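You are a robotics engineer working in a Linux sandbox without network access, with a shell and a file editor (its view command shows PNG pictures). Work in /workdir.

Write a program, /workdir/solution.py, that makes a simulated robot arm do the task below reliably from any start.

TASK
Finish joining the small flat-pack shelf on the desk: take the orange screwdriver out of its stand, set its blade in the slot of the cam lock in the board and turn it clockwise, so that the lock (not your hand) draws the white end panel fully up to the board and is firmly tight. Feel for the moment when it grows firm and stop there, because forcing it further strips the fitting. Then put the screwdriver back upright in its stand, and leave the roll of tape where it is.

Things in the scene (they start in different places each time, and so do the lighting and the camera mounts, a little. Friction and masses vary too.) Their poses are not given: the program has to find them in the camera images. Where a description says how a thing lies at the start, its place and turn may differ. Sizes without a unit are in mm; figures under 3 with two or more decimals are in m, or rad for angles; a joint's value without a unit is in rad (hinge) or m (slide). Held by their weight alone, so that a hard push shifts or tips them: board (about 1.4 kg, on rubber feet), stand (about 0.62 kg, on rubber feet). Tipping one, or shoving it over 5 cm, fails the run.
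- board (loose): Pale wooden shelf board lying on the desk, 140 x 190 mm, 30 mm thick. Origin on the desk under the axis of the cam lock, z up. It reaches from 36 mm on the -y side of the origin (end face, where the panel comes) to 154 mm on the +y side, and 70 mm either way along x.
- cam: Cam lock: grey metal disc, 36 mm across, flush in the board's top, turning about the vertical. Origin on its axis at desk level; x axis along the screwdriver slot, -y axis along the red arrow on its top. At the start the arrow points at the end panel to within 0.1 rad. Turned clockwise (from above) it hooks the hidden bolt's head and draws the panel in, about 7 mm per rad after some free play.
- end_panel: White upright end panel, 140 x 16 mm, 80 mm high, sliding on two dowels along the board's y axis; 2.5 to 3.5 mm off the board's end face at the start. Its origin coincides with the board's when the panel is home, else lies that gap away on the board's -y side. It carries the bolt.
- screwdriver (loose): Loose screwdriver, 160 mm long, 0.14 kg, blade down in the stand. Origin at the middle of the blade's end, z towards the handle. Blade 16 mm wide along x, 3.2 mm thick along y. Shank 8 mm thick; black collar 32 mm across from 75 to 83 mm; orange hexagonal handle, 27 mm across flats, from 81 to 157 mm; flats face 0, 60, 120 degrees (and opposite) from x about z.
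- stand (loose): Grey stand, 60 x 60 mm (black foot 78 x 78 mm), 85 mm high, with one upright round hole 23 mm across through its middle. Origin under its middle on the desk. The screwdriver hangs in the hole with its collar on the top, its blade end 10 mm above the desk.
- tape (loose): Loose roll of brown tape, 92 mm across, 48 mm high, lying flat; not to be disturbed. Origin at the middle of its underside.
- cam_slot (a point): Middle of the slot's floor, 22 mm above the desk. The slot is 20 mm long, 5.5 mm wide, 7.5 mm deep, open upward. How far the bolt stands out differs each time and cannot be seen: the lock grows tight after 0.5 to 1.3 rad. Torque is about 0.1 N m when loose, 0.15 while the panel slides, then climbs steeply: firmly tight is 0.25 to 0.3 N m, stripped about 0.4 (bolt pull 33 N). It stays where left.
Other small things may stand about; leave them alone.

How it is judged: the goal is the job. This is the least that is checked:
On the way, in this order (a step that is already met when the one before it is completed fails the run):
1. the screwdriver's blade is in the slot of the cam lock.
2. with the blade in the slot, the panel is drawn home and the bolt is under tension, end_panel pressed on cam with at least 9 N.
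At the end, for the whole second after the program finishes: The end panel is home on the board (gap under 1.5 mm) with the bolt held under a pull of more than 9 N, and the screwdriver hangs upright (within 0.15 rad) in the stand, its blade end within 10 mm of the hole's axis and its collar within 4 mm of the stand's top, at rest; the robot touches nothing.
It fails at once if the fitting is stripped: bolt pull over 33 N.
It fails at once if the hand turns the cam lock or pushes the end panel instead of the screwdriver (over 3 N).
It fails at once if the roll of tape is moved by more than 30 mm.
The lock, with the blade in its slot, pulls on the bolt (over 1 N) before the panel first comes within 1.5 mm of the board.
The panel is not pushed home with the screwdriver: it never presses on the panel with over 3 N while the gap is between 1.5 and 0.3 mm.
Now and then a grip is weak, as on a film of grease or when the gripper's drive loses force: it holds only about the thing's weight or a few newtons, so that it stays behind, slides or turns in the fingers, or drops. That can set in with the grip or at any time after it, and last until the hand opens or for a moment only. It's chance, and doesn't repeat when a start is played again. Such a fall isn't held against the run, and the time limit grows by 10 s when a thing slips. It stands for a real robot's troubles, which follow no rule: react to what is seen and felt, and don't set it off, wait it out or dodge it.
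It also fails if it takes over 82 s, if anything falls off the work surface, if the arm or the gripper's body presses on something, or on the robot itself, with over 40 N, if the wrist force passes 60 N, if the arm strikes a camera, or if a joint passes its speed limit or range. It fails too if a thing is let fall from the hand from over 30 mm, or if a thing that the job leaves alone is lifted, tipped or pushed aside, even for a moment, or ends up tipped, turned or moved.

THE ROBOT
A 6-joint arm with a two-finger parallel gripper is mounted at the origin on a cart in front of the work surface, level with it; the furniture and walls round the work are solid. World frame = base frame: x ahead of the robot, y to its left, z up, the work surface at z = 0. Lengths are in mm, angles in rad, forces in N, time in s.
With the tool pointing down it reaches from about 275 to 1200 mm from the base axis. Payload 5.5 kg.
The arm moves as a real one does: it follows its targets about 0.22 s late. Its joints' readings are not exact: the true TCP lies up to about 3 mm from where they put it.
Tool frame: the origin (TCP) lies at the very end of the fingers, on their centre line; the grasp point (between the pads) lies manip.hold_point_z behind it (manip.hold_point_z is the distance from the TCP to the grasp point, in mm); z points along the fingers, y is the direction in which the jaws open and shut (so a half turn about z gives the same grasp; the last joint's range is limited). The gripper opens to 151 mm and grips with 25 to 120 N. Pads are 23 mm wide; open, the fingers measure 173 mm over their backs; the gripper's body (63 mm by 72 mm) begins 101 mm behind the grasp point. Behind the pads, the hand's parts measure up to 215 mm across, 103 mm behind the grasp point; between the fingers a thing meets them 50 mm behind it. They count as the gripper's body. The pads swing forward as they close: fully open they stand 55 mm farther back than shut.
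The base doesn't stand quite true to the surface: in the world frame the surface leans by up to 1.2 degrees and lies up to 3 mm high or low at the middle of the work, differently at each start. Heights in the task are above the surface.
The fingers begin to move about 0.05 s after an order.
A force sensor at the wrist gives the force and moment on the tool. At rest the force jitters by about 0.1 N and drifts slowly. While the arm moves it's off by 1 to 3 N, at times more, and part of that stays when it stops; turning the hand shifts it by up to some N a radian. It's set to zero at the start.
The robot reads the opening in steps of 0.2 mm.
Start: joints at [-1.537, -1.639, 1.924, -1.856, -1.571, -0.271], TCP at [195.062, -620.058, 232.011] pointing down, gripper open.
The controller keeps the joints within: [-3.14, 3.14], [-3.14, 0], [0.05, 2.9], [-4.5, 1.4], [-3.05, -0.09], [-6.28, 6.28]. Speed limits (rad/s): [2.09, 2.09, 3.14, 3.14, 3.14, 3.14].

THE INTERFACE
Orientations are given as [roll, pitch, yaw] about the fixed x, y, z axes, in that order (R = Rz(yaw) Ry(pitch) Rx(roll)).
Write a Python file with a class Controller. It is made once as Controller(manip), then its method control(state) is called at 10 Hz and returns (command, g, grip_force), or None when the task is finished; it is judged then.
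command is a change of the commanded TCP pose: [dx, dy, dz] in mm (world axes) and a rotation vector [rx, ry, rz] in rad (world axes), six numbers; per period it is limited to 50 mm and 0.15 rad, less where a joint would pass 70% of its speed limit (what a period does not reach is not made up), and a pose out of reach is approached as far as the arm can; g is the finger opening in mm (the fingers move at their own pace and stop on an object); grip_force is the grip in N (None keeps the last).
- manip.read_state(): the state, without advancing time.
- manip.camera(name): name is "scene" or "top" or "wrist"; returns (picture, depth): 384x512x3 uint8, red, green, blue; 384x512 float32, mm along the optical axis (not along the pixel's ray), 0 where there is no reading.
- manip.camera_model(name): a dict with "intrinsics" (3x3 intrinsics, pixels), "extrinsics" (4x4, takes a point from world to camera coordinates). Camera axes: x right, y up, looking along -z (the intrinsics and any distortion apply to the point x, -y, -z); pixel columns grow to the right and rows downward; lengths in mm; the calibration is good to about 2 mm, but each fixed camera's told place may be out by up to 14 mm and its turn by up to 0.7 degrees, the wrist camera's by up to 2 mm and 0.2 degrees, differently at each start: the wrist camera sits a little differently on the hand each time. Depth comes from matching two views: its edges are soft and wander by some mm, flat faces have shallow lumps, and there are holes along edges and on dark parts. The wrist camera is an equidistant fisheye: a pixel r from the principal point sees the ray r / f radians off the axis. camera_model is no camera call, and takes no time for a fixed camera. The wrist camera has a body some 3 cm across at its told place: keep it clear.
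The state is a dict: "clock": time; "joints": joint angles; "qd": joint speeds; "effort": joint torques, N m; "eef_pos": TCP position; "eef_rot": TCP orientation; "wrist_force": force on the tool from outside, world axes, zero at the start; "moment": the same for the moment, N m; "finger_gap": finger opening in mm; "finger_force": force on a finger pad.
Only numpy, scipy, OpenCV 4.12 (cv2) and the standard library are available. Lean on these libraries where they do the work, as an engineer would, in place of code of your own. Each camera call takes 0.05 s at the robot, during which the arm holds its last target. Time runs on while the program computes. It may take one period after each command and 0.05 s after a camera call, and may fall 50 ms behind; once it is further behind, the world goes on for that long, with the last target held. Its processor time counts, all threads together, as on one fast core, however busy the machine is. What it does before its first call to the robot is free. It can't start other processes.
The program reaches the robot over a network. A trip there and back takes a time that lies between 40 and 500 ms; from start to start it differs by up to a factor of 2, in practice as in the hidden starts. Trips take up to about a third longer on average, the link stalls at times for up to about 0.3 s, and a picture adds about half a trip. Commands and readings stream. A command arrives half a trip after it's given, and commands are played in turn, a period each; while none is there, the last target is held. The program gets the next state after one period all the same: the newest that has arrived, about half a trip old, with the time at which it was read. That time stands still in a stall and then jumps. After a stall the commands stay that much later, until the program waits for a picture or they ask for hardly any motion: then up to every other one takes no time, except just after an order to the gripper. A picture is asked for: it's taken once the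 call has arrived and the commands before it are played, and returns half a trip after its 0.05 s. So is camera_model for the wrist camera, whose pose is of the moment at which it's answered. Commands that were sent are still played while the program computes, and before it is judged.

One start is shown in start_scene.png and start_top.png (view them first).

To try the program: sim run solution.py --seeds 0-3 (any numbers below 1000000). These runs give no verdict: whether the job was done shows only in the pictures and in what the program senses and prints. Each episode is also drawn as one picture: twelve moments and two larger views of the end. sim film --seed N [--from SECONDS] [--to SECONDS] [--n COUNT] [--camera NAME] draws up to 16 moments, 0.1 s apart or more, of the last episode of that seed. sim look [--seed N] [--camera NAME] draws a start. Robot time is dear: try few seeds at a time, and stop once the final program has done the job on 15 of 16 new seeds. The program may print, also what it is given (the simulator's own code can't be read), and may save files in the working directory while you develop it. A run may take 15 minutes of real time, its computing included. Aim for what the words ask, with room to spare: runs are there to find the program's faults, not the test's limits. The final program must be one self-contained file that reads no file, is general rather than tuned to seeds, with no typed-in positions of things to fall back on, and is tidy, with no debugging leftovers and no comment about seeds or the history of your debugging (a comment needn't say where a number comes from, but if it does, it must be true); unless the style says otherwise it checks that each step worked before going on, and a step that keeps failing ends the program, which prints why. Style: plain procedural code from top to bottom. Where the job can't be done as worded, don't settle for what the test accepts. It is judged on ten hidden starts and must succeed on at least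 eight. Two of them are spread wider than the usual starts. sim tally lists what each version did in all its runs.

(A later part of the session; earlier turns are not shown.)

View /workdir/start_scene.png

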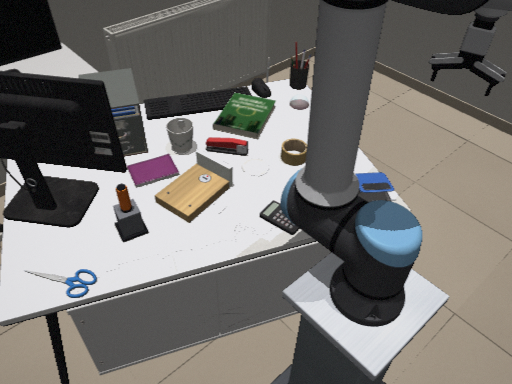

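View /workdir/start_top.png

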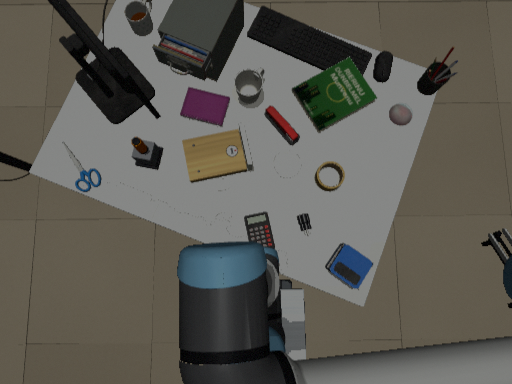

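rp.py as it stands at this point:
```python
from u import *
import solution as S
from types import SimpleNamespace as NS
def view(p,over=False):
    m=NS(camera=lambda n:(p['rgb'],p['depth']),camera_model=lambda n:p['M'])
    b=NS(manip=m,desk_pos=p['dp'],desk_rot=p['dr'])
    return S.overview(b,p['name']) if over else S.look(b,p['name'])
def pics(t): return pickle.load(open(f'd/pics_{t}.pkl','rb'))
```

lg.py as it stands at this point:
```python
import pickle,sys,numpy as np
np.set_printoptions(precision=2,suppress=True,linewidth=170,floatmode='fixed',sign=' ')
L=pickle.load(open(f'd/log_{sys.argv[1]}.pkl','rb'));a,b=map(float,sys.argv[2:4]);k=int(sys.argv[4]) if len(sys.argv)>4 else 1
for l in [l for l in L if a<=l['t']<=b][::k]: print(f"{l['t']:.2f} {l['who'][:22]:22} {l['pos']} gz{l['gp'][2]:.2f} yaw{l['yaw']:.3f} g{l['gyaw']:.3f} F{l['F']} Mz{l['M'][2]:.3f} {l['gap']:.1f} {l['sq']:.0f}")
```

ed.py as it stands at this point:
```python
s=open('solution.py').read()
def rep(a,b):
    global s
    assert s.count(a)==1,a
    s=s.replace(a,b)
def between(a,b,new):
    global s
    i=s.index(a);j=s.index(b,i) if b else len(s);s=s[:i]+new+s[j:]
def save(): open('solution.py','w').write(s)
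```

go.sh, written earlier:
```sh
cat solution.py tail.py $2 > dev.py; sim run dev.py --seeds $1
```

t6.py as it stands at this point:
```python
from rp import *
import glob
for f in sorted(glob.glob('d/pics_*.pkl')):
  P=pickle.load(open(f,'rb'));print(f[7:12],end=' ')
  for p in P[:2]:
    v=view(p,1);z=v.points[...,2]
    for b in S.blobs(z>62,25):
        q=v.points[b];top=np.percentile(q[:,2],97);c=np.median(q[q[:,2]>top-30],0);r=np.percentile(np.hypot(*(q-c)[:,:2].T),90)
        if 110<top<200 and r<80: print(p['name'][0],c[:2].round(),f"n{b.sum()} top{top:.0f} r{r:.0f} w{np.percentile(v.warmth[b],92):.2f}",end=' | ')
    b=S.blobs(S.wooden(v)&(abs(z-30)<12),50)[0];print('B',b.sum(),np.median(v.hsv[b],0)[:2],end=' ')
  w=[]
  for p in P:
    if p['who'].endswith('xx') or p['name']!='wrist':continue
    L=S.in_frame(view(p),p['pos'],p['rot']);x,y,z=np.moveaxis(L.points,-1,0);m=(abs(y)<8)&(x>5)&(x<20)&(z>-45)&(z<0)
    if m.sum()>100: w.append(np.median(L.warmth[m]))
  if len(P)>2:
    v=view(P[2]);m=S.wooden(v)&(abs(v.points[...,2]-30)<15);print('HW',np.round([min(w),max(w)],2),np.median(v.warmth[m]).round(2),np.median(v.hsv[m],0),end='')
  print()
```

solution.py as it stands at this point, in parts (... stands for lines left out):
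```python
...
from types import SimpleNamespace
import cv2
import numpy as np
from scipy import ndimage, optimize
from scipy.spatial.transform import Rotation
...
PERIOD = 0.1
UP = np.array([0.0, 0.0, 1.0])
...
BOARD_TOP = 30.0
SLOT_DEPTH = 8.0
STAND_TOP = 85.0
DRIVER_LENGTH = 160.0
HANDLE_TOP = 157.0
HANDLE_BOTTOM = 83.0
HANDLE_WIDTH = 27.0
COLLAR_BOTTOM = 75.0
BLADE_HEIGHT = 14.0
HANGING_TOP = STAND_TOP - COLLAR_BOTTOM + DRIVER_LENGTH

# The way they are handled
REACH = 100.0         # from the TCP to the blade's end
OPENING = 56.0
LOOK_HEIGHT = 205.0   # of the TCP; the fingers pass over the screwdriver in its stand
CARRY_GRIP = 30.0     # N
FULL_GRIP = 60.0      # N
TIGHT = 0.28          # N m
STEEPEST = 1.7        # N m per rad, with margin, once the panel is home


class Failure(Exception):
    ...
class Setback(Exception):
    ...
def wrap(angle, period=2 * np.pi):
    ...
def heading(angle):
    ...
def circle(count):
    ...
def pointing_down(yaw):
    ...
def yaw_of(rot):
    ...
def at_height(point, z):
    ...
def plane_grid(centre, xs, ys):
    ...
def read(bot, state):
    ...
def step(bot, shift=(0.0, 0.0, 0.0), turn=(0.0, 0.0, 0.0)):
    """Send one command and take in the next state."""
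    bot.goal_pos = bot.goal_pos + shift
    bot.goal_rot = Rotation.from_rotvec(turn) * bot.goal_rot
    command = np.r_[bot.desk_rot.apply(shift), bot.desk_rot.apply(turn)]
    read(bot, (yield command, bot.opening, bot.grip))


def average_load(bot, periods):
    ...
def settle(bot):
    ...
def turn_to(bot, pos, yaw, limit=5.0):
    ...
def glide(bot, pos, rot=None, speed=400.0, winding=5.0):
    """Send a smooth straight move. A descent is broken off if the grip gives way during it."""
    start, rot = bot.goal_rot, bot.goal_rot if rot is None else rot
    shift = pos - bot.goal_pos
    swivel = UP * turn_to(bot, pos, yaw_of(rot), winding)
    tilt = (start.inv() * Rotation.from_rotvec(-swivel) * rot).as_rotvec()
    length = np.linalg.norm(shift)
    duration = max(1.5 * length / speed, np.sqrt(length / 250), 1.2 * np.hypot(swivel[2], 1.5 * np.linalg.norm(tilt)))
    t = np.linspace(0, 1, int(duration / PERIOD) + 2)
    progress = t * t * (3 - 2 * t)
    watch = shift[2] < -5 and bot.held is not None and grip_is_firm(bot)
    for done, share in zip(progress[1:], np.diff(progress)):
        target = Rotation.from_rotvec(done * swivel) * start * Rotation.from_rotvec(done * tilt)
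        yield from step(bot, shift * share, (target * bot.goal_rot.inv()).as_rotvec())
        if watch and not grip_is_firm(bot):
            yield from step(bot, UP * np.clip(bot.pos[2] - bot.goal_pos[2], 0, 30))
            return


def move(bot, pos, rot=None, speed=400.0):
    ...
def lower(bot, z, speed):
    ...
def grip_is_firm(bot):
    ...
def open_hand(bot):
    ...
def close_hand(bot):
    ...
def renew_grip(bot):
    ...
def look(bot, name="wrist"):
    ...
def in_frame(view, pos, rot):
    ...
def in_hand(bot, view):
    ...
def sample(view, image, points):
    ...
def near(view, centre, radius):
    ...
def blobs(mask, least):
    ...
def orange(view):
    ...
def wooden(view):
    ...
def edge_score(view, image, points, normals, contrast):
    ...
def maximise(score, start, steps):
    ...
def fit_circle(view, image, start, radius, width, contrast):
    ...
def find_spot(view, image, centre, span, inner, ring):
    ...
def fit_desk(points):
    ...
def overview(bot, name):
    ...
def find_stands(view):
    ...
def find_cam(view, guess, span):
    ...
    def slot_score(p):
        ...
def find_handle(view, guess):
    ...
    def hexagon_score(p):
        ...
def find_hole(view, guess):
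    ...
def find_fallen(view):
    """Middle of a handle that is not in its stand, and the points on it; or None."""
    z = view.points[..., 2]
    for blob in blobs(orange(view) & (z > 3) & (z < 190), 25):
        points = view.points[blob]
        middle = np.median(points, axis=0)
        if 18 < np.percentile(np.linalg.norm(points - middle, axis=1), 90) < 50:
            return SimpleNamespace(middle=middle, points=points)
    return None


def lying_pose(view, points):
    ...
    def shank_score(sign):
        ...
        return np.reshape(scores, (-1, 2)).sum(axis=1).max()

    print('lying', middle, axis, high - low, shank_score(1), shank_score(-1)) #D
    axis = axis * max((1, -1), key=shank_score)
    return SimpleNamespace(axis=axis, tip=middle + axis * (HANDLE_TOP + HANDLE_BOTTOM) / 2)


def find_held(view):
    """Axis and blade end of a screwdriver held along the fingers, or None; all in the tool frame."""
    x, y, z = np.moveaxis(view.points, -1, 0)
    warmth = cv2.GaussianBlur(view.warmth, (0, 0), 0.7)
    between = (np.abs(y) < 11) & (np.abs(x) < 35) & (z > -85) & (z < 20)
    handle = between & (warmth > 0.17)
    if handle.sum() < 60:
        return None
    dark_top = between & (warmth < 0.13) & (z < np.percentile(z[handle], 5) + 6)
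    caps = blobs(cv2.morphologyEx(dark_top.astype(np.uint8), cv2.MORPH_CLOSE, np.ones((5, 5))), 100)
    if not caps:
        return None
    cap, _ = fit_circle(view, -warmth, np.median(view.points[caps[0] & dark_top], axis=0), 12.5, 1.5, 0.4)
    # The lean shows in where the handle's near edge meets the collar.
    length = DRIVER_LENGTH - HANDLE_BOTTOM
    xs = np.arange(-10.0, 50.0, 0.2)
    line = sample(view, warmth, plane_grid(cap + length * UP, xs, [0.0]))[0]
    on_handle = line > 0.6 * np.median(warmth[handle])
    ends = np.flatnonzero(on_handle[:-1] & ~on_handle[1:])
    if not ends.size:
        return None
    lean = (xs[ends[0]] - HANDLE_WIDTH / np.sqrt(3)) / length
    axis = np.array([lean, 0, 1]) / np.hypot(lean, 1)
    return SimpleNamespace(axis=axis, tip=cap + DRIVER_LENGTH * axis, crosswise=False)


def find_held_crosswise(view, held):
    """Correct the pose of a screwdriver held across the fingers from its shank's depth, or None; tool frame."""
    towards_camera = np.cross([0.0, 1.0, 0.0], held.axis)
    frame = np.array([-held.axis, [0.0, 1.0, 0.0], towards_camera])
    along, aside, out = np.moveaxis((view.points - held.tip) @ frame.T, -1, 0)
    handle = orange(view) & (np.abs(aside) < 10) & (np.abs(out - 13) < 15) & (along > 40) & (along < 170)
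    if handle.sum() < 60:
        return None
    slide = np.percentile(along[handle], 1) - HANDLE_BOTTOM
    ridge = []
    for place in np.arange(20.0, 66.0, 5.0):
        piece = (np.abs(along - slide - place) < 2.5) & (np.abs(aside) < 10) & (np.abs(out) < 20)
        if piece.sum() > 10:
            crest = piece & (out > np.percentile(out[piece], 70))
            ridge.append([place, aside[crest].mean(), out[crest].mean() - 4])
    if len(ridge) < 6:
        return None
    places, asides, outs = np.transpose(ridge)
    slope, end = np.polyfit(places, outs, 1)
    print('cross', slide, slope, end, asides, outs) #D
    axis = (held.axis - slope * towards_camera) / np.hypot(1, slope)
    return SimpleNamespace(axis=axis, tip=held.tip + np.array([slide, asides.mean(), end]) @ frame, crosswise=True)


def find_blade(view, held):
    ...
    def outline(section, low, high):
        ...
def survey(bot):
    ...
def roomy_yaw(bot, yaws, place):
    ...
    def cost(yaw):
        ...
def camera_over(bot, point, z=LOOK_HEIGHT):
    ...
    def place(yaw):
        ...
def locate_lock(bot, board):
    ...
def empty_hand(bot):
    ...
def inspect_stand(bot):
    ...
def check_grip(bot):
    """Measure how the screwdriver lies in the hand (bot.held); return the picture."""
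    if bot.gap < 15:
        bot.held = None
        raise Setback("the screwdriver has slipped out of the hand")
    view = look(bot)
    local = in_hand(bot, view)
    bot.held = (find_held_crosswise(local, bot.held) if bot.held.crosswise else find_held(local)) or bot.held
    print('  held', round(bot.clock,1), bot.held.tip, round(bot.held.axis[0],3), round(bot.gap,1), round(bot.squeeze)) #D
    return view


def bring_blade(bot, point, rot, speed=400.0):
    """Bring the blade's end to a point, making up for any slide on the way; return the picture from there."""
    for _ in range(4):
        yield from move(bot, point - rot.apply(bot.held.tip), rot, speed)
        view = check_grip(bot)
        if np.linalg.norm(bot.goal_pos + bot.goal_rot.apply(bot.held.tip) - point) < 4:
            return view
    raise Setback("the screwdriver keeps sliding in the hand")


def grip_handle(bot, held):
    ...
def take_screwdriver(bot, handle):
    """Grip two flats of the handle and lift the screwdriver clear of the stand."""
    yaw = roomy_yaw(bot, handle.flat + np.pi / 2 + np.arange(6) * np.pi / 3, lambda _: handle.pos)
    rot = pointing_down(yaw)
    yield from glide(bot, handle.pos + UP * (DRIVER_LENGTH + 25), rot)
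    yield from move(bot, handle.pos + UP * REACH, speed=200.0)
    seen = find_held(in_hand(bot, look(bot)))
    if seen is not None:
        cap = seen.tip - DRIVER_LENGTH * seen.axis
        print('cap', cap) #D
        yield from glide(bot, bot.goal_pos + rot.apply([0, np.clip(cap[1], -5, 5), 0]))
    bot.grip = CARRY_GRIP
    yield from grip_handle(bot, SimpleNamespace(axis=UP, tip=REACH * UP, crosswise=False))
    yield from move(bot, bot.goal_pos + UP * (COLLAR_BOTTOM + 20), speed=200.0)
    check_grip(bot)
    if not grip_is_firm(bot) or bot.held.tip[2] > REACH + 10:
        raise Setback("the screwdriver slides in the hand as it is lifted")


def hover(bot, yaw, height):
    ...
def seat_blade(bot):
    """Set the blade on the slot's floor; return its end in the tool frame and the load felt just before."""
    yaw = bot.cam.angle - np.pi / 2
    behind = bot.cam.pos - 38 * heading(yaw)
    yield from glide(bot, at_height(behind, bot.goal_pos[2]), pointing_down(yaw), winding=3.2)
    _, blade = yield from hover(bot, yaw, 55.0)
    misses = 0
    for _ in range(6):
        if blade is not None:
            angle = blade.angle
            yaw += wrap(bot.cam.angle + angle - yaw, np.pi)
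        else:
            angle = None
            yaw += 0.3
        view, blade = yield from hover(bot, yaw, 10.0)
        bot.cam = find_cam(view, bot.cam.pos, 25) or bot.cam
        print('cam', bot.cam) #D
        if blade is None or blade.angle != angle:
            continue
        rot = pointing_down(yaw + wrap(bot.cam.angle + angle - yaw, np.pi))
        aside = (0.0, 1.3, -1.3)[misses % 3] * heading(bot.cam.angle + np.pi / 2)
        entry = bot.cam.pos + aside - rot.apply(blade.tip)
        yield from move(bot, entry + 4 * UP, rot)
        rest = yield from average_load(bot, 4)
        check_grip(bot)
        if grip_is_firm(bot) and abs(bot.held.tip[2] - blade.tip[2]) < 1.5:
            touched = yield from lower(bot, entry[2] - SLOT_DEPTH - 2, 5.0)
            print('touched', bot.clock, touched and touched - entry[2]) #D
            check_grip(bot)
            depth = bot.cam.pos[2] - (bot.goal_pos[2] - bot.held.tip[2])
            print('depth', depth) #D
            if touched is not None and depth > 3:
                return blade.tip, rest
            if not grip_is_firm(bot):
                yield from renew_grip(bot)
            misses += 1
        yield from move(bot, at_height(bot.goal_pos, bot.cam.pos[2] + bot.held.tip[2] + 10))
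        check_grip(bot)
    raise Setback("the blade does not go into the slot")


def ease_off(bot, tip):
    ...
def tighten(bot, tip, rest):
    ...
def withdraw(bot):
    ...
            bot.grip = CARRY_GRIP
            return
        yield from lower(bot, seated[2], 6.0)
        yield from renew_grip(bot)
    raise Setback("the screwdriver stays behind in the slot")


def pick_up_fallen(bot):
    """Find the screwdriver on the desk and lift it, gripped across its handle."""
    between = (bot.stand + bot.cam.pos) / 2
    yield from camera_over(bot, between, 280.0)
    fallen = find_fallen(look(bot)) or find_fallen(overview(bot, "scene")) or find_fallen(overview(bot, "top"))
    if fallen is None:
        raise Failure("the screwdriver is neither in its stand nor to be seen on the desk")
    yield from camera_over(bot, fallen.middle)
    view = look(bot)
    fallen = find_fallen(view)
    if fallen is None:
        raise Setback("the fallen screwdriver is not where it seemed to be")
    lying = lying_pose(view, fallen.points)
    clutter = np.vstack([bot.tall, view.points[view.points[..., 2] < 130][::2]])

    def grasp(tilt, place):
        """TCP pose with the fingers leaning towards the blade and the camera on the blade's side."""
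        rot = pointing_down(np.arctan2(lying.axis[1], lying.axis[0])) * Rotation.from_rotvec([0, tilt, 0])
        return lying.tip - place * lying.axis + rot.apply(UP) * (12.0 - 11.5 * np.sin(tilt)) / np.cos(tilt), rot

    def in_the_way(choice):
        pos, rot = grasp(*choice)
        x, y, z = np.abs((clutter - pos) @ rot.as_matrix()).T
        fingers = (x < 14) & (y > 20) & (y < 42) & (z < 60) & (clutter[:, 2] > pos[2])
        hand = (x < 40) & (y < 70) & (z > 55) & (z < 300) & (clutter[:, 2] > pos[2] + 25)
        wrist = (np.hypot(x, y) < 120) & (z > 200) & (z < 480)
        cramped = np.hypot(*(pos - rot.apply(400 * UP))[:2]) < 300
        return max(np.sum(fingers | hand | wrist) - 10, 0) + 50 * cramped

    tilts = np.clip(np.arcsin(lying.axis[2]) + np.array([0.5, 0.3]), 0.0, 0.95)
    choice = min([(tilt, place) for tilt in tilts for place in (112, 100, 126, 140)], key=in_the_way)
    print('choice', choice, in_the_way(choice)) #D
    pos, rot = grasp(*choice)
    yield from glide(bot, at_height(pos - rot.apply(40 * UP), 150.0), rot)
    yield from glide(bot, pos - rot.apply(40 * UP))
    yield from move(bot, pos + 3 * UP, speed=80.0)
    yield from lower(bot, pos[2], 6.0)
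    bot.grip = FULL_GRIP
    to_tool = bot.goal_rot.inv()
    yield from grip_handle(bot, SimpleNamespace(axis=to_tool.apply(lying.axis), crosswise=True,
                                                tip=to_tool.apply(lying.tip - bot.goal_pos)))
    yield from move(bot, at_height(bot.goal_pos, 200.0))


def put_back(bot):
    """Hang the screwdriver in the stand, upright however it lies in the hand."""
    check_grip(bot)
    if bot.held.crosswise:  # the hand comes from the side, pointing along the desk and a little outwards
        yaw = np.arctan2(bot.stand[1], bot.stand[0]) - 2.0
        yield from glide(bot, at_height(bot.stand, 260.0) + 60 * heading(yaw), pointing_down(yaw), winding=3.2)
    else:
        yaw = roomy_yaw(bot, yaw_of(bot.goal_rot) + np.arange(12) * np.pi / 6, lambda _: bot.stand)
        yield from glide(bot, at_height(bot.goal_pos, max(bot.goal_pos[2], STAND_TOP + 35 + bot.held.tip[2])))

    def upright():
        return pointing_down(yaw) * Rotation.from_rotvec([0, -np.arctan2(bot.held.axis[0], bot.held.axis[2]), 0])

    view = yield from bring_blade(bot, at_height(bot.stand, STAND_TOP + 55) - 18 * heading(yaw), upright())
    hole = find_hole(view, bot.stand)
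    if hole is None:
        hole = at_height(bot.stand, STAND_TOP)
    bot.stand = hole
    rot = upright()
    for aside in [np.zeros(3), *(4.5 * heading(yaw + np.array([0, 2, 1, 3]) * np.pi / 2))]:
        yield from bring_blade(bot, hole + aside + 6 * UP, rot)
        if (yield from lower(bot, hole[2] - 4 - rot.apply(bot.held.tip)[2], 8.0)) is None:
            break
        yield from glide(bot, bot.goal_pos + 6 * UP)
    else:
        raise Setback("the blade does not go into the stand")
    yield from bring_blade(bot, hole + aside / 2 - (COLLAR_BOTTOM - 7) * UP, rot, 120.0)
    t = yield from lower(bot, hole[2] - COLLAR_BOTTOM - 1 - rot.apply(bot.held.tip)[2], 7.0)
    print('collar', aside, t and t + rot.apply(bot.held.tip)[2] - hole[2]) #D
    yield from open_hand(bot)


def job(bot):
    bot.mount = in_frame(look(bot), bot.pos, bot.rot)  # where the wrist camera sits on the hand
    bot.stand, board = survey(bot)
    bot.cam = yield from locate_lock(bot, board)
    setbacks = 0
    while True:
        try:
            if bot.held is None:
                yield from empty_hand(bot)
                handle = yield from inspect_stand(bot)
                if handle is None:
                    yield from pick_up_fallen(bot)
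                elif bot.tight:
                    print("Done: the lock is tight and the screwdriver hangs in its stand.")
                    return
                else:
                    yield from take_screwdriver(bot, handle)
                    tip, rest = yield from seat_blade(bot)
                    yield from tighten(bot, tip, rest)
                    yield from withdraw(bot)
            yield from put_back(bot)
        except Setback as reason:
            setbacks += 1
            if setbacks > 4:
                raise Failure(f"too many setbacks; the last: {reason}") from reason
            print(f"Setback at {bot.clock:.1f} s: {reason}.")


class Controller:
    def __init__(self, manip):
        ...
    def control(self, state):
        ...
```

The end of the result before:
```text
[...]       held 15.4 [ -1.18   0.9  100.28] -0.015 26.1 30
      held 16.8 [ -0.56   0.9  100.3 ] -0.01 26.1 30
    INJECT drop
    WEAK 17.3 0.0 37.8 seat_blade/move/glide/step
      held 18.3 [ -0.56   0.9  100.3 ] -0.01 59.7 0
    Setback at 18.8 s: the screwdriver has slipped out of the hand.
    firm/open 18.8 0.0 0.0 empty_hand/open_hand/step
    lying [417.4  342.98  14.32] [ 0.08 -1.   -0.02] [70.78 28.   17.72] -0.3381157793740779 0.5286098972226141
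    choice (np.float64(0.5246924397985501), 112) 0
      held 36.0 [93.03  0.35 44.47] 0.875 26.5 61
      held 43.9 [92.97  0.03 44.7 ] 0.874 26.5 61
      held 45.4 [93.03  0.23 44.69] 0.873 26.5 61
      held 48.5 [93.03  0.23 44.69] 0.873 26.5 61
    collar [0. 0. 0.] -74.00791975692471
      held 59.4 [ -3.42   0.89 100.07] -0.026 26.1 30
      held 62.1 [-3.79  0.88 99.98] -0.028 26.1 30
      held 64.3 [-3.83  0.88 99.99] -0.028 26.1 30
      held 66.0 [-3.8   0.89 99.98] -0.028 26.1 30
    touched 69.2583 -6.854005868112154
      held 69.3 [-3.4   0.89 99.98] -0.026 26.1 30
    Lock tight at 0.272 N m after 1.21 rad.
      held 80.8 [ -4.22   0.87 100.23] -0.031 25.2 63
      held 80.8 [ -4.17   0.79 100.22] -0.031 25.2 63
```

```bash
cd /workdir; sim film --seed 20 --from 11.5 --to 37.6 --n 16 --camera wrist; python3 -c "
from rp import *
for t in (45525,45297):
  L=pickle.load(open(f'd/log_{t}.pkl','rb'))
  w=None
  for l in L:
    if l['who'].split('/')[:2]!=w: w=l['who'].split('/')[:2];print(round(l['t'],1),'/'.join(w),round(l['q'][5],1),end='; ')
  print()
"; python3 lg.py 45045 10.8 13.2; python3 lg.py 45297 28 44 5
```

```text
picture: /workdir/pics/part_3_20.png
0.0 locate_lock/camera_over -0.3; 5.0 inspect_stand/camera_over 1.5; 7.7 take_screwdriver/glide 0.4; 8.7 take_screwdriver/move 0.5; 10.0 take_screwdriver/glide 0.6; 10.3 take_screwdriver/grip_handle 0.6; 11.0 take_screwdriver/move 0.6; 12.5 seat_blade/glide 0.6; 14.5 seat_blade/hover 1.7; 16.8 seat_blade/move 1.8; 17.9 seat_blade/average_load 1.8; 18.3 seat_blade/move 1.8; 18.8 empty_hand/open_hand 1.8; 19.3 empty_hand/glide 1.8; 19.9 inspect_stand/camera_over 1.8; 21.9 pick_up_fallen/camera_over 1.2; 26.3 pick_up_fallen/glide 2.4; 31.6 pick_up_fallen/move -1.8; 33.0 pick_up_fallen/lower -1.7; 33.8 pick_up_fallen/grip_handle -1.7; 34.4 pick_up_fallen/move -1.7; 36.0 put_back/glide -1.7; 41.5 put_back/bring_blade 1.5; 45.4 put_back/lower 0.6; 47.1 put_back/bring_blade 0.6; 48.5 put_back/lower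 0.6; 50.5 put_back/open_hand 0.6; 50.8 empty_hand/glide 0.6; 51.9 inspect_stand/camera_over 0.6; 54.5 take_screwdriver/glide 1.8; 55.5 take_screwdriver/move 2.0; 56.8 take_screwdriver/glide 2.1; 57.2 take_screwdriver/grip_handle 2.1; 57.9 take_screwdriver/move 2.1; 59.4 seat_blade/glide 2.1; 61.3 seat_blade/hover 1.9; 64.3 seat_blade/move 2.8; 65.6 seat_blade/average_load 2.8; 66.0 seat_blade/lower 2.8; 69.3 tighten/average_load 2.8; 69.8 tighten/step 2.8; 
0.0 locate_lock/camera_over -0.3; 4.8 inspect_stand/camera_over 1.5; 7.9 take_screwdriver/glide 0.4; 8.9 take_screwdriver/move 0.2; 10.2 take_screwdriver/glide 0.1; 10.5 take_screwdriver/grip_handle 0.1; 11.2 take_screwdriver/move 0.1; 12.6 seat_blade/glide 0.1; 14.7 seat_blade/hover 1.7; 17.7 seat_blade/move 0.8; 19.0 seat_blade/average_load 0.7; 19.4 seat_blade/lower 0.7; 21.0 seat_blade/move 0.7; 21.9 seat_blade/hover 0.7; 23.2 seat_blade/move 0.8; 24.5 seat_blade/average_load 0.7; 24.9 seat_blade/lower 0.7; 28.1 tighten/average_load 0.7; 28.7 tighten/step 0.7; 42.4 tighten/ease_off 2.2; 43.2 withdraw/move 2.1; 43.9 put_back/glide 2.1; 45.0 put_back/bring_blade 2.1; 48.7 put_back/lower 1.3; 50.4 put_back/bring_blade 1.3; 51.8 put_back/lower 1.3; 53.6 put_back/open_hand 1.3; 53.9 empty_hand/glide 1.3; 54.5 inspect_stand/camera_over 1.3; 55.8  1.4; 
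10.83 seat_blade/glide/step  [ 395.48 -254.99  208.17] gz208.52 yaw-1.188 g-1.195 F[-0.13  0.05 -1.40] Mz-0.011 26.1 30
11.12 seat_blade/glide/step  [ 395.47 -254.96  208.36] gz208.52 yaw-1.188 g-1.212 F[-0.18 -0.11 -1.38] Mz0.003 26.1 30
11.22 seat_blade/glide/step  [ 395.87 -254.12  208.38] gz208.52 yaw-1.189 g-1.239 F[-0.51 -0.42 -1.13] Mz-0.012 26.1 30
11.32 seat_blade/glide/step  [ 398.05 -249.54  208.38] gz208.52 yaw-1.195 g-1.271 F[-1.14 -1.19 -1.18] Mz0.007 26.1 30
11.43 seat_blade/glide/step  [ 403.50 -238.23  208.37] gz208.52 yaw-1.207 g-1.308 F[-0.59 -2.09 -1.50] Mz0.008 26.1 30
11.53 seat_blade/glide/step  [ 412.54 -219.54  208.37] gz208.52 yaw-1.227 g-1.345 F[ 0.20 -2.31 -0.85] Mz0.004 26.1 30
11.62 seat_blade/glide/step  [ 424.70 -194.39  208.38] gz208.52 yaw-1.253 g-1.381 F[-0.31 -1.41 -1.31] Mz0.004 26.1 30
11.72 seat_blade/glide/step  [ 439.01 -164.49  208.38] gz208.52 yaw-1.285 g-1.414 F[ 0.29 -1.04 -2.23] Mz0.002 26.1 30
11.82 seat_blade/glide/step  [ 454.41 -131.82  208.45] gz208.52 yaw-1.320 g-1.440 F[-0.80  2.62 -1.56] Mz0.004 26.1 30
11.93 seat_blade/glide/step  [469.83 -98.62 208.61] gz208.52 yaw-1.355 g-1.458 F[-0.35  2.01 -1.03] Mz-0.000 27.6 0
12.03 seat_blade/glide/step  [483.87 -67.13 208.50] gz208.52 yaw-1.388 g-1.464 F[-1.40 -2.02 -1.56] Mz-0.028 24.6 32
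12.12 seat_blade/hover/bring [496.03 -39.55 208.55] gz204.93 yaw-1.416 g-1.464 F[ 0.43 -0.88 -1.58] Mz-0.048 24.6 32
12.22 seat_blade/hover/bring [505.12 -18.28 208.56] gz197.03 yaw-1.438 g-1.464 F[ 0.13 -0.38 -1.53] Mz-0.066 24.6 32
12.32 seat_blade/hover/bring [510.69  -4.91 208.09] gz189.13 yaw-1.452 g-1.464 F[ 1.01  1.02  1.48] Mz0.038 24.6 32
12.43 seat_blade/hover/bring [ 513.53    1.76  205.76] gz185.54 yaw-1.459 g-1.464 F[-1.21  1.55  3.83] Mz-0.120 24.6 32
12.53 seat_blade/hover/bring [ 515.02    4.87  201.02] gz185.54 yaw-1.462 g-1.464 F[-2.77  5.98  9.66] Mz-0.194 24.6 34
12.62 seat_blade/hover/bring [ 515.53    6.09  195.01] gz185.54 yaw-1.463 g-1.464 F[-1.99  4.19  6.47] Mz-0.206 24.6 34
12.72 seat_blade/hover/bring [ 515.66    6.54  190.20] gz185.54 yaw-1.464 g-1.464 F[-1.05  3.17  4.08] Mz-0.096 24.6 33
12.82 seat_blade/hover/bring [ 515.72    6.55  187.60] gz185.54 yaw-1.464 g-1.464 F[ 1.06  0.07 -1.89] Mz0.008 24.6 32
12.93 seat_blade/hover/bring [ 515.62    6.64  186.27] gz185.54 yaw-1.464 g-1.464 F[ 0.02 -0.14 -0.82] Mz0.003 24.6 32
13.03 seat_blade/hover/bring [ 515.68    6.65  185.80] gz180.86 yaw-1.464 g-1.433 F[ 0.06 -0.03 -0.79] Mz-0.007 24.6 32
28.01 seat_blade/lower/settl [ 549.98  157.26  124.61] gz125.04 yaw-0.795 g-0.795 F[-0.17  0.18 -1.13] Mz0.010 26.1 30
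28.78 tighten/step           [ 549.90  157.30  124.92] gz125.04 yaw-0.795 g-0.831 F[-0.20 -0.07 -1.09] Mz-0.006 25.2 63
29.28 tighten/step           [ 549.83  157.36  124.91] gz125.04 yaw-0.854 g-0.921 F[-0.32 -0.02 -1.10] Mz0.001 25.2 63
29.78 tighten/step           [ 549.66  157.34  124.89] gz125.04 yaw-0.944 g-1.011 F[-0.76 -1.16 -0.87] Mz0.013 25.2 63
30.28 tighten/step           [ 549.60  157.39  124.91] gz125.04 yaw-1.033 g-1.100 F[ 0.10 -0.65 -0.98] Mz0.109 25.2 63
30.78 tighten/step           [ 549.55  157.46  124.91] gz125.04 yaw-1.122 g-1.189 F[ 0.35 -0.59 -1.72] Mz0.108 25.2 63
31.28 tighten/step           [ 549.59  157.52  124.93] gz125.04 yaw-1.212 g-1.279 F[ 1.28 -0.27 -2.03] Mz0.125 25.2 63
31.78 tighten/step           [ 549.65  157.62  124.94] gz125.04 yaw-1.301 g-1.369 F[ 1.55 -0.43 -2.61] Mz0.110 25.2 63
32.28 tighten/step           [ 549.74  157.70  124.95] gz125.04 yaw-1.391 g-1.458 F[ 1.85 -0.86 -2.66] Mz0.115 25.2 63
32.78 tighten/step           [ 549.87  157.77  124.96] gz125.04 yaw-1.481 g-1.547 F[ 1.91 -0.73 -2.81] Mz0.135 25.2 63
33.28 tighten/step           [ 549.99  157.84  124.96] gz125.04 yaw-1.569 g-1.636 F[ 2.07 -0.92 -2.94] Mz0.121 25.2 63
33.78 tighten/step           [ 550.14  157.89  124.95] gz125.04 yaw-1.658 g-1.725 F[ 1.52 -1.30 -3.04] Mz0.109 25.2 63
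34.28 tighten/step           [ 550.32  157.90  124.96] gz125.04 yaw-1.748 g-1.795 F[ 1.87 -1.88 -3.03] Mz0.176 25.2 63
34.78 tighten/step           [ 550.48  157.85  124.96] gz125.04 yaw-1.803 g-1.835 F[ 1.95 -1.82 -2.93] Mz0.199 25.2 63
35.28 tighten/step           [ 550.62  157.80  124.95] gz125.04 yaw-1.846 g-1.876 F[ 1.31 -1.82 -2.79] Mz0.208 25.2 63
35.78 tighten/step           [ 550.72  157.75  124.94] gz125.04 yaw-1.882 g-1.913 F[ 1.14 -1.61 -2.44] Mz0.201 25.2 63
36.27 tighten/step           [ 550.83  157.71  124.94] gz125.04 yaw-1.917 g-1.951 F[ 0.90 -1.53 -1.88] Mz0.176 25.2 63
36.78 tighten/step           [ 550.95  157.66  124.93] gz125.04 yaw-1.960 g-1.990 F[ 0.81 -1.52 -1.99] Mz0.202 25.2 63
37.28 tighten/step           [ 551.04  157.60  124.93] gz125.04 yaw-1.996 g-2.026 F[ 0.75 -1.37 -2.06] Mz0.224 25.2 63
37.78 tighten/step           [ 551.12  157.54  124.93] gz125.04 yaw-2.032 g-2.055 F[ 0.69 -1.44 -1.63] Mz0.232 25.2 63
38.28 tighten/step           [ 551.20  157.48  124.92] gz125.04 yaw-2.061 g-2.088 F[ 0.68 -1.41 -1.30] Mz0.217 25.2 63
38.77 tighten/step           [ 551.27  157.43  124.92] gz125.04 yaw-2.090 g-2.119 F[ 0.42 -1.22 -1.46] Mz0.219 25.2 63
39.27 tighten/step           [ 551.33  157.39  124.92] gz125.04 yaw-2.122 g-2.138 F[ 0.52 -1.15 -1.44] Mz0.253 25.2 63
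39.78 tighten/step           [ 551.39  157.34  124.93] gz125.04 yaw-2.144 g-2.162 F[ 0.26 -1.16 -1.19] Mz0.225 25.2 63
40.28 tighten/step           [ 551.43  157.28  124.92] gz125.04 yaw-2.167 g-2.195 F[ 0.09 -0.99 -1.14] Mz0.200 25.2 63
40.78 tighten/step           [ 551.48  157.25  124.90] gz125.04 yaw-2.201 g-2.221 F[ 0.41 -1.08 -1.13] Mz0.243 25.2 63
41.28 tighten/step           [ 551.53  157.20  124.92] gz125.04 yaw-2.224 g-2.243 F[ 0.14 -1.04 -1.28] Mz0.240 25.2 63
41.78 tighten/step           [ 551.59  157.15  124.91] gz125.04 yaw-2.247 g-2.261 F[ 0.26 -1.09 -1.14] Mz0.280 25.2 63
42.28 tighten/step           [ 551.62  157.10  124.91] gz125.04 yaw-2.261 g-2.264 F[-0.04 -0.91 -1.14] Mz0.279 25.2 63
42.76 tighten/ease_off/move/ [ 551.57  156.99  124.91] gz125.04 yaw-2.208 g-2.121 F[-0.39 -0.80 -1.07] Mz0.091 25.2 63
43.28 withdraw/move/glide/st [ 551.47  156.92  124.89] gz129.04 yaw-2.123 g-2.121 F[-0.17 -0.12 -0.95] Mz-0.003 25.2 63
43.78 withdraw/move/settle/s [ 551.50  156.90  128.44] gz129.04 yaw-2.121 g-2.121 F[-0.28 -0.16 -1.17] Mz-0.002 25.2 63
```

View /workdir/pics/part_3_20.png

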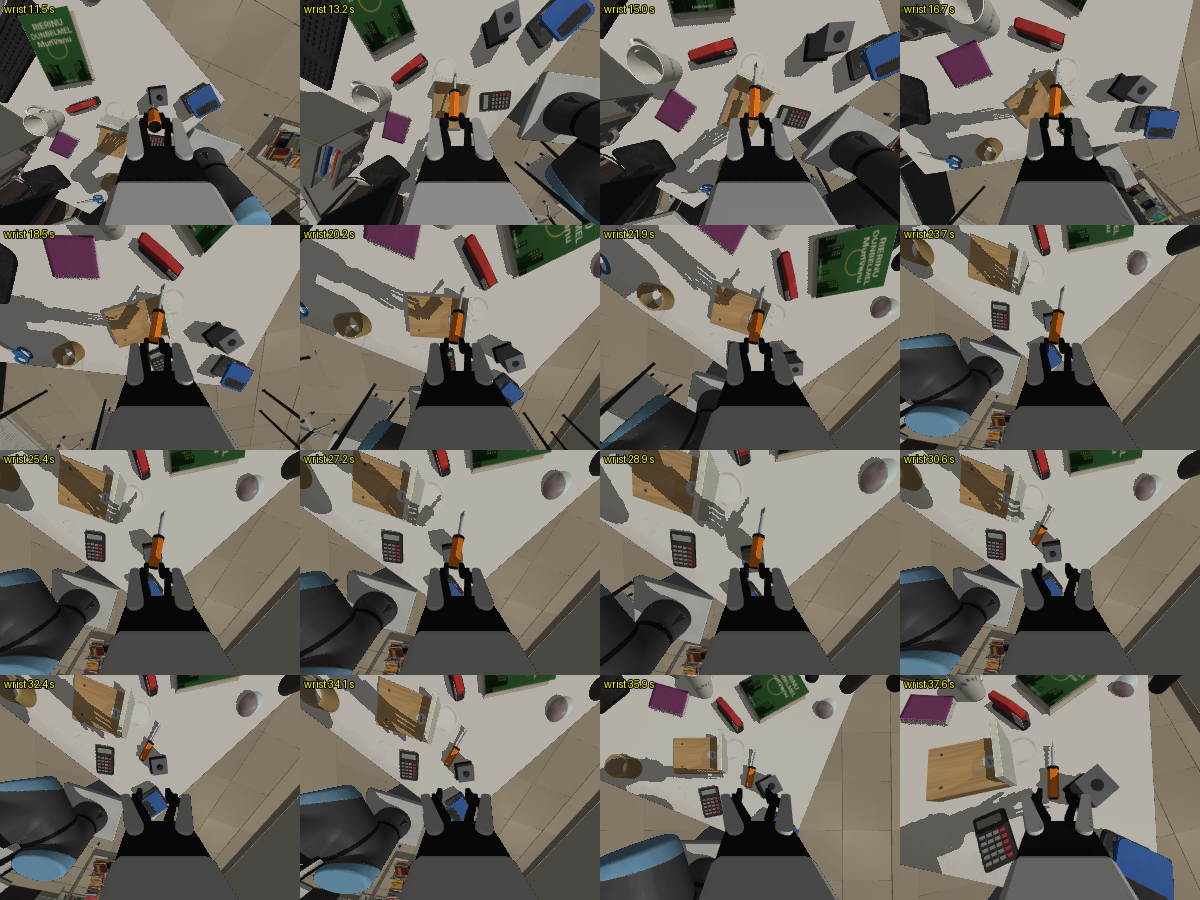

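```bash
cd /workdir; python3 - <<'E'
from ed import *
rep('''    read(bot, (yield command, bot.opening, bot.grip))
''','''    read(bot, (yield command, bot.opening, bot.grip))
    if bot.held is not None and not grip_is_firm(bot):
        bot.held.in_doubt = True
''')
between("    length = np.linalg.norm(shift)\n","    watch =",'''    length = np.linalg.norm(shift)
    swing = abs(np.arctan2(pos[1], pos[0]) - np.arctan2(bot.goal_pos[1], bot.goal_pos[0]))
    cruise = max(length / speed + np.linalg.norm(tilt) / 1.5, np.hypot(swivel[2], 1.7 * np.linalg.norm(tilt)) / 1.3,
                 (abs(swivel[2]) + swing) / 1.9, np.sqrt(length / 1000))
    pace = np.convolve(np.ones(int(cruise / PERIOD) + 1), np.ones(int(np.clip(cruise / PERIOD, 1, 4)) + 1))
    progress = np.r_[0, np.cumsum(pace)] / pace.sum()
''')
rep("return SimpleNamespace(axis=axis, tip=cap + DRIVER_LENGTH * axis, crosswise=False)","return grip_pose(axis, cap + DRIVER_LENGTH * axis, crosswise=False)")
rep("    return SimpleNamespace(axis=axis, tip=held.tip + np.array([slide, asides.mean(), end]) @ frame, crosswise=True)\n",
'''    return grip_pose(axis, held.tip + np.array([slide, asides.mean(), end]) @ frame, crosswise=True)


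def find_held_swung(view):
    """A screwdriver that has swung round between the pads, towards the camera, or None; tool frame."""
    x, y, z = np.moveaxis(view.points, -1, 0)
    points = view.points[orange(view) & (np.abs(y) < 18) & (np.hypot(x, z) < 100)]
    if len(points) < 150:
        return None
    middle = points.mean(axis=0)
    axis = np.linalg.svd((points - middle) * [1, 0, 1], full_matrices=False)[2][0]
    axis *= np.sign(axis[0])
    to_tip = np.percentile((points - middle) @ axis, 99) + HANDLE_BOTTOM
    rough = grip_pose(axis, middle + to_tip * axis - 11 * np.cross([0.0, 1.0, 0.0], axis), crosswise=True)
    return find_held_crosswise(view, rough)
''')
rep("def find_held(view):",'''def grip_pose(axis, tip, crosswise):
    """How the screwdriver lies in the hand: its direction towards the blade and the blade's end, tool frame."""
    return SimpleNamespace(axis=axis, tip=tip, crosswise=crosswise, in_doubt=False)


def find_held(view):''')
rep("SimpleNamespace(axis=UP, tip=REACH * UP, crosswise=False)","grip_pose(UP, REACH * UP, crosswise=False)")
between("    yield from grip_handle(bot, SimpleNamespace(axis=to_tool","    yield from move(bot, at_height(bot.goal_pos, 200","    yield from grip_handle(bot, grip_pose(to_tool.apply(lying.axis), to_tool.apply(lying.tip - bot.goal_pos), True))\n")
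rep('''    bot.held = (find_held_crosswise(local, bot.held) if bot.held.crosswise else find_held(local)) or bot.held
''','''    held = find_held_crosswise(local, bot.held) if bot.held.crosswise else find_held(local)
    held = held or find_held_swung(local)
    if held is None and bot.held.in_doubt:
        raise Failure("the screwdriver has slipped and its place in the hand cannot be made out")
    bot.held = held or bot.held
''')
rep("np.arange(-10.0, 50.0, 0.2)","np.arange(-25.0, 70.0, 0.2)")
rep("bot.goal_pos + UP * (COLLAR_BOTTOM + 20), speed=200.0)","at_height(bot.goal_pos, CARRY_HEIGHT + REACH), speed=200.0)")
rep("LOOK_HEIGHT = 205.0 ","CARRY_HEIGHT = 143.0  # of the blade's end; it clears the stand and the panel even if it slides in the hand\nLOOK_HEIGHT = 205.0 ")
rep("hover(bot, yaw, 55.0)","hover(bot, yaw, 62.0)")
rep("STAND_TOP + 35 + bot.held.tip[2]","CARRY_HEIGHT + bot.held.tip[2]")
rep("at_height(bot.stand, STAND_TOP + 55)","at_height(bot.stand, CARRY_HEIGHT)")
rep("handle.pos + UP * REACH, speed=200.0","handle.pos + UP * REACH, speed=150.0")
rep("rot, 120.0)","rot, 90.0)")
rep('''        if np.linalg.norm(bot.goal_pos + bot.goal_rot.apply(bot.held.tip) - point) < 4:
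            return view
''','''        if np.linalg.norm(bot.goal_pos + bot.goal_rot.apply(bot.held.tip) - point) < 4:
            return view
        if rot.apply(bot.held.axis)[2] > -0.95:
            raise Setback("the screwdriver has swung round in the hand")
''')
between('''    between = (bot.stand + bot.cam.pos) / 2''',"    yield from camera_over(bot, fallen.middle)",'''    if fallen is None:
        yield from camera_over(bot, (bot.stand + bot.cam.pos) / 2, 280.0)
        fallen = find_fallen(look(bot)) or find_fallen(overview(bot, "scene")) or find_fallen(overview(bot, "top"))
    if fallen is None:
        raise Failure("the screwdriver is neither in its stand nor to be seen on the desk")
''')
rep("def pick_up_fallen(bot):","def pick_up_fallen(bot, fallen):")
rep("        if 18 < np.percentile(np.linalg.norm(points - middle, axis=1), 90) < 50:","        if middle[2] < 105 and 22 < np.percentile(np.linalg.norm(points - middle, axis=1), 90) < 45:")
rep("Middle of a handle that is not in its stand,","Middle of a handle that lies about,")
rep("    pos, rot = grasp(*choice)\n    yield from glide",'''    if in_the_way(choice) > 80:
        raise Failure("the fallen screwdriver lies where the hand cannot get at it")
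    pos, rot = grasp(*choice)
    yield from glide''')
rep('''                handle = yield from inspect_stand(bot)
                if handle is None:
                    yield from pick_up_fallen(bot)
''','''                fallen = find_fallen(look(bot)) if dropped else None
                dropped = False
                handle = None if fallen else (yield from inspect_stand(bot))
                if handle is None:
                    yield from pick_up_fallen(bot, fallen)
''')
rep("    setbacks = 0\n","    setbacks, dropped = 0, False\n")
rep("            setbacks += 1\n","            setbacks, dropped = setbacks + 1, bot.held is None\n")
save()
E
python3 - <<'E'
from rp import *
import glob
print(len(glob.glob('d/pics_*')))
# false "fallen" detections in ordinary wrist pictures (hand empty), 
for f in sorted(glob.glob('d/pics_*.pkl')):
  for p in pickle.load(open(f,'rb')):
    if p['name']=='wrist' and p['pos'][2]>195:
      r=S.find_fallen(view(p))
      if r: print(f,p['t'],p['who'],r.middle,len(r.points),np.median(view(p).hsv[S.orange(view(p))],0))
E
F='^seed .*(ran|stopped)|peaks|WEAK|firm/|Setback|Stopped|Done|Lock|touched|given|renew|collar|Trace|Error|INJ|lying|choice|held|TAG'
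sh go.sh 20 injD.py | grep -E "$F";  sh go.sh 24-25 injA.py | grep -E "$F"
```

```text
21
d/pics_45087.pkl 24.325  [445.794  10.285  28.592] 1082 [ 11. 255. 152.]
d/pics_45087.pkl 35.6583  [ 103.379 1550.609   60.924] 97 [ 12. 249. 167.]
d/pics_45087.pkl 36.9917  [  89.114 1543.223   43.668] 26 [ 12. 249. 161.]
d/pics_45525.pkl 25.6417  [466.68  323.977  44.437] 849 [ 11. 252.  96.]
seed 20: ran (64.33 s, 0.95 s of it while the program computed)
  peaks (forces smoothed over 0.04 s; joint_speed as a share of its limit): {'wrist_N': 23.54, 'joint_speed': 0.46}
    TAG 45045
      held 10.6 [ -0.58   0.28 100.06] -0.015 26.1 30
    INJECT loosen
    WEAK 11.7 0.0 27.6 seat_blade/glide/step
    firm/open 11.8 32.6 24.8 seat_blade/glide/step
      held 13.1 [  1.9    0.49 145.84] 0.013 24.8 33
      held 14.4 [  1.62   0.41 145.84] 0.011 24.8 33
    Setback at 14.4 s: the screwdriver sits badly in the hand.
      held 14.4 [  1.6    0.34 145.91] 0.011 24.8 33
      held 17.2 [  1.55   0.48 145.83] 0.011 24.8 33
      held 18.5 [  1.49   0.54 145.87] 0.011 24.8 33
      held 21.8 [  1.44   0.43 145.87] 0.011 24.8 33
    collar [0. 0. 0.] -73.49077009207902
      held 30.7 [-0.69  0.31 99.97] -0.018 26.1 30
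      held 33.2 [ -0.31   0.36 100.05] -0.015 26.1 30
      held 35.6 [ -0.64   0.24 100.  ] -0.018 26.1 30
      held 37.3 [-0.65  0.27 99.98] -0.018 26.1 30
    touched 40.3583 -6.447431907743649
      held 40.4 [-0.68  0.31 99.98] -0.018 26.1 30
    Lock tight at 0.274 N m after 1.04 rad.
      held 51.1 [ -0.5    0.26 100.24] -0.018 25.2 63
      held 51.1 [ -0.94   0.28 100.27] -0.021 25.2 63
      held 54.0 [ -1.31   0.33 100.2 ] -0.023 25.2 63
      held 55.4 [ -1.29   0.32 100.15] -0.023 25.2 63
      held 58.7 [ -1.32   0.27 100.22] -0.023 25.2 63
    collar [0. 0. 0.] -73.4302363003143
    Done: the lock is tight and the screwdriver hangs in its stand.
seed 24: ran (18.94 s, 0.42 s of it while the program computed)
  peaks (forces smoothed over 0.04 s; joint_speed as a share of its limit): {'wrist_N': 3.1, 'joint_speed': 0.45}
    TAG 43172
      held 11.1 [ 0.5  -1.49 99.91] -0.01 26.1 30
      held 13.6 [ 0.02 -1.52 99.99] -0.013 26.1 30
      held 15.8 [ 0.12 -1.49 99.98] -0.013 26.1 30
    INJECT drop
    WEAK 16.3 0.0 37.8 seat_blade/move/glide/step
    Stopped: the screwdriver has slipped and its place in the hand cannot be made out.
seed 25: ran (18.54 s, 0.49 s of it while the program computed)
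  peaks (forces smoothed over 0.04 s; joint_speed as a share of its limit): {'wrist_N': 3.04, 'joint_speed': 0.46}
    TAG 43597
      held 11.1 [-0.13 -1.27 99.96] -0.013 26.1 30
      held 13.9 [-0.03 -1.23 99.93] -0.013 26.1 30
      held 15.3 [-0.86 -1.23 99.92] -0.018 26.1 30
    INJECT drop
    WEAK 15.9 0.0 37.8 seat_blade/move/glide/step
    Stopped: the screwdriver has slipped and its place in the hand cannot be made out.
```

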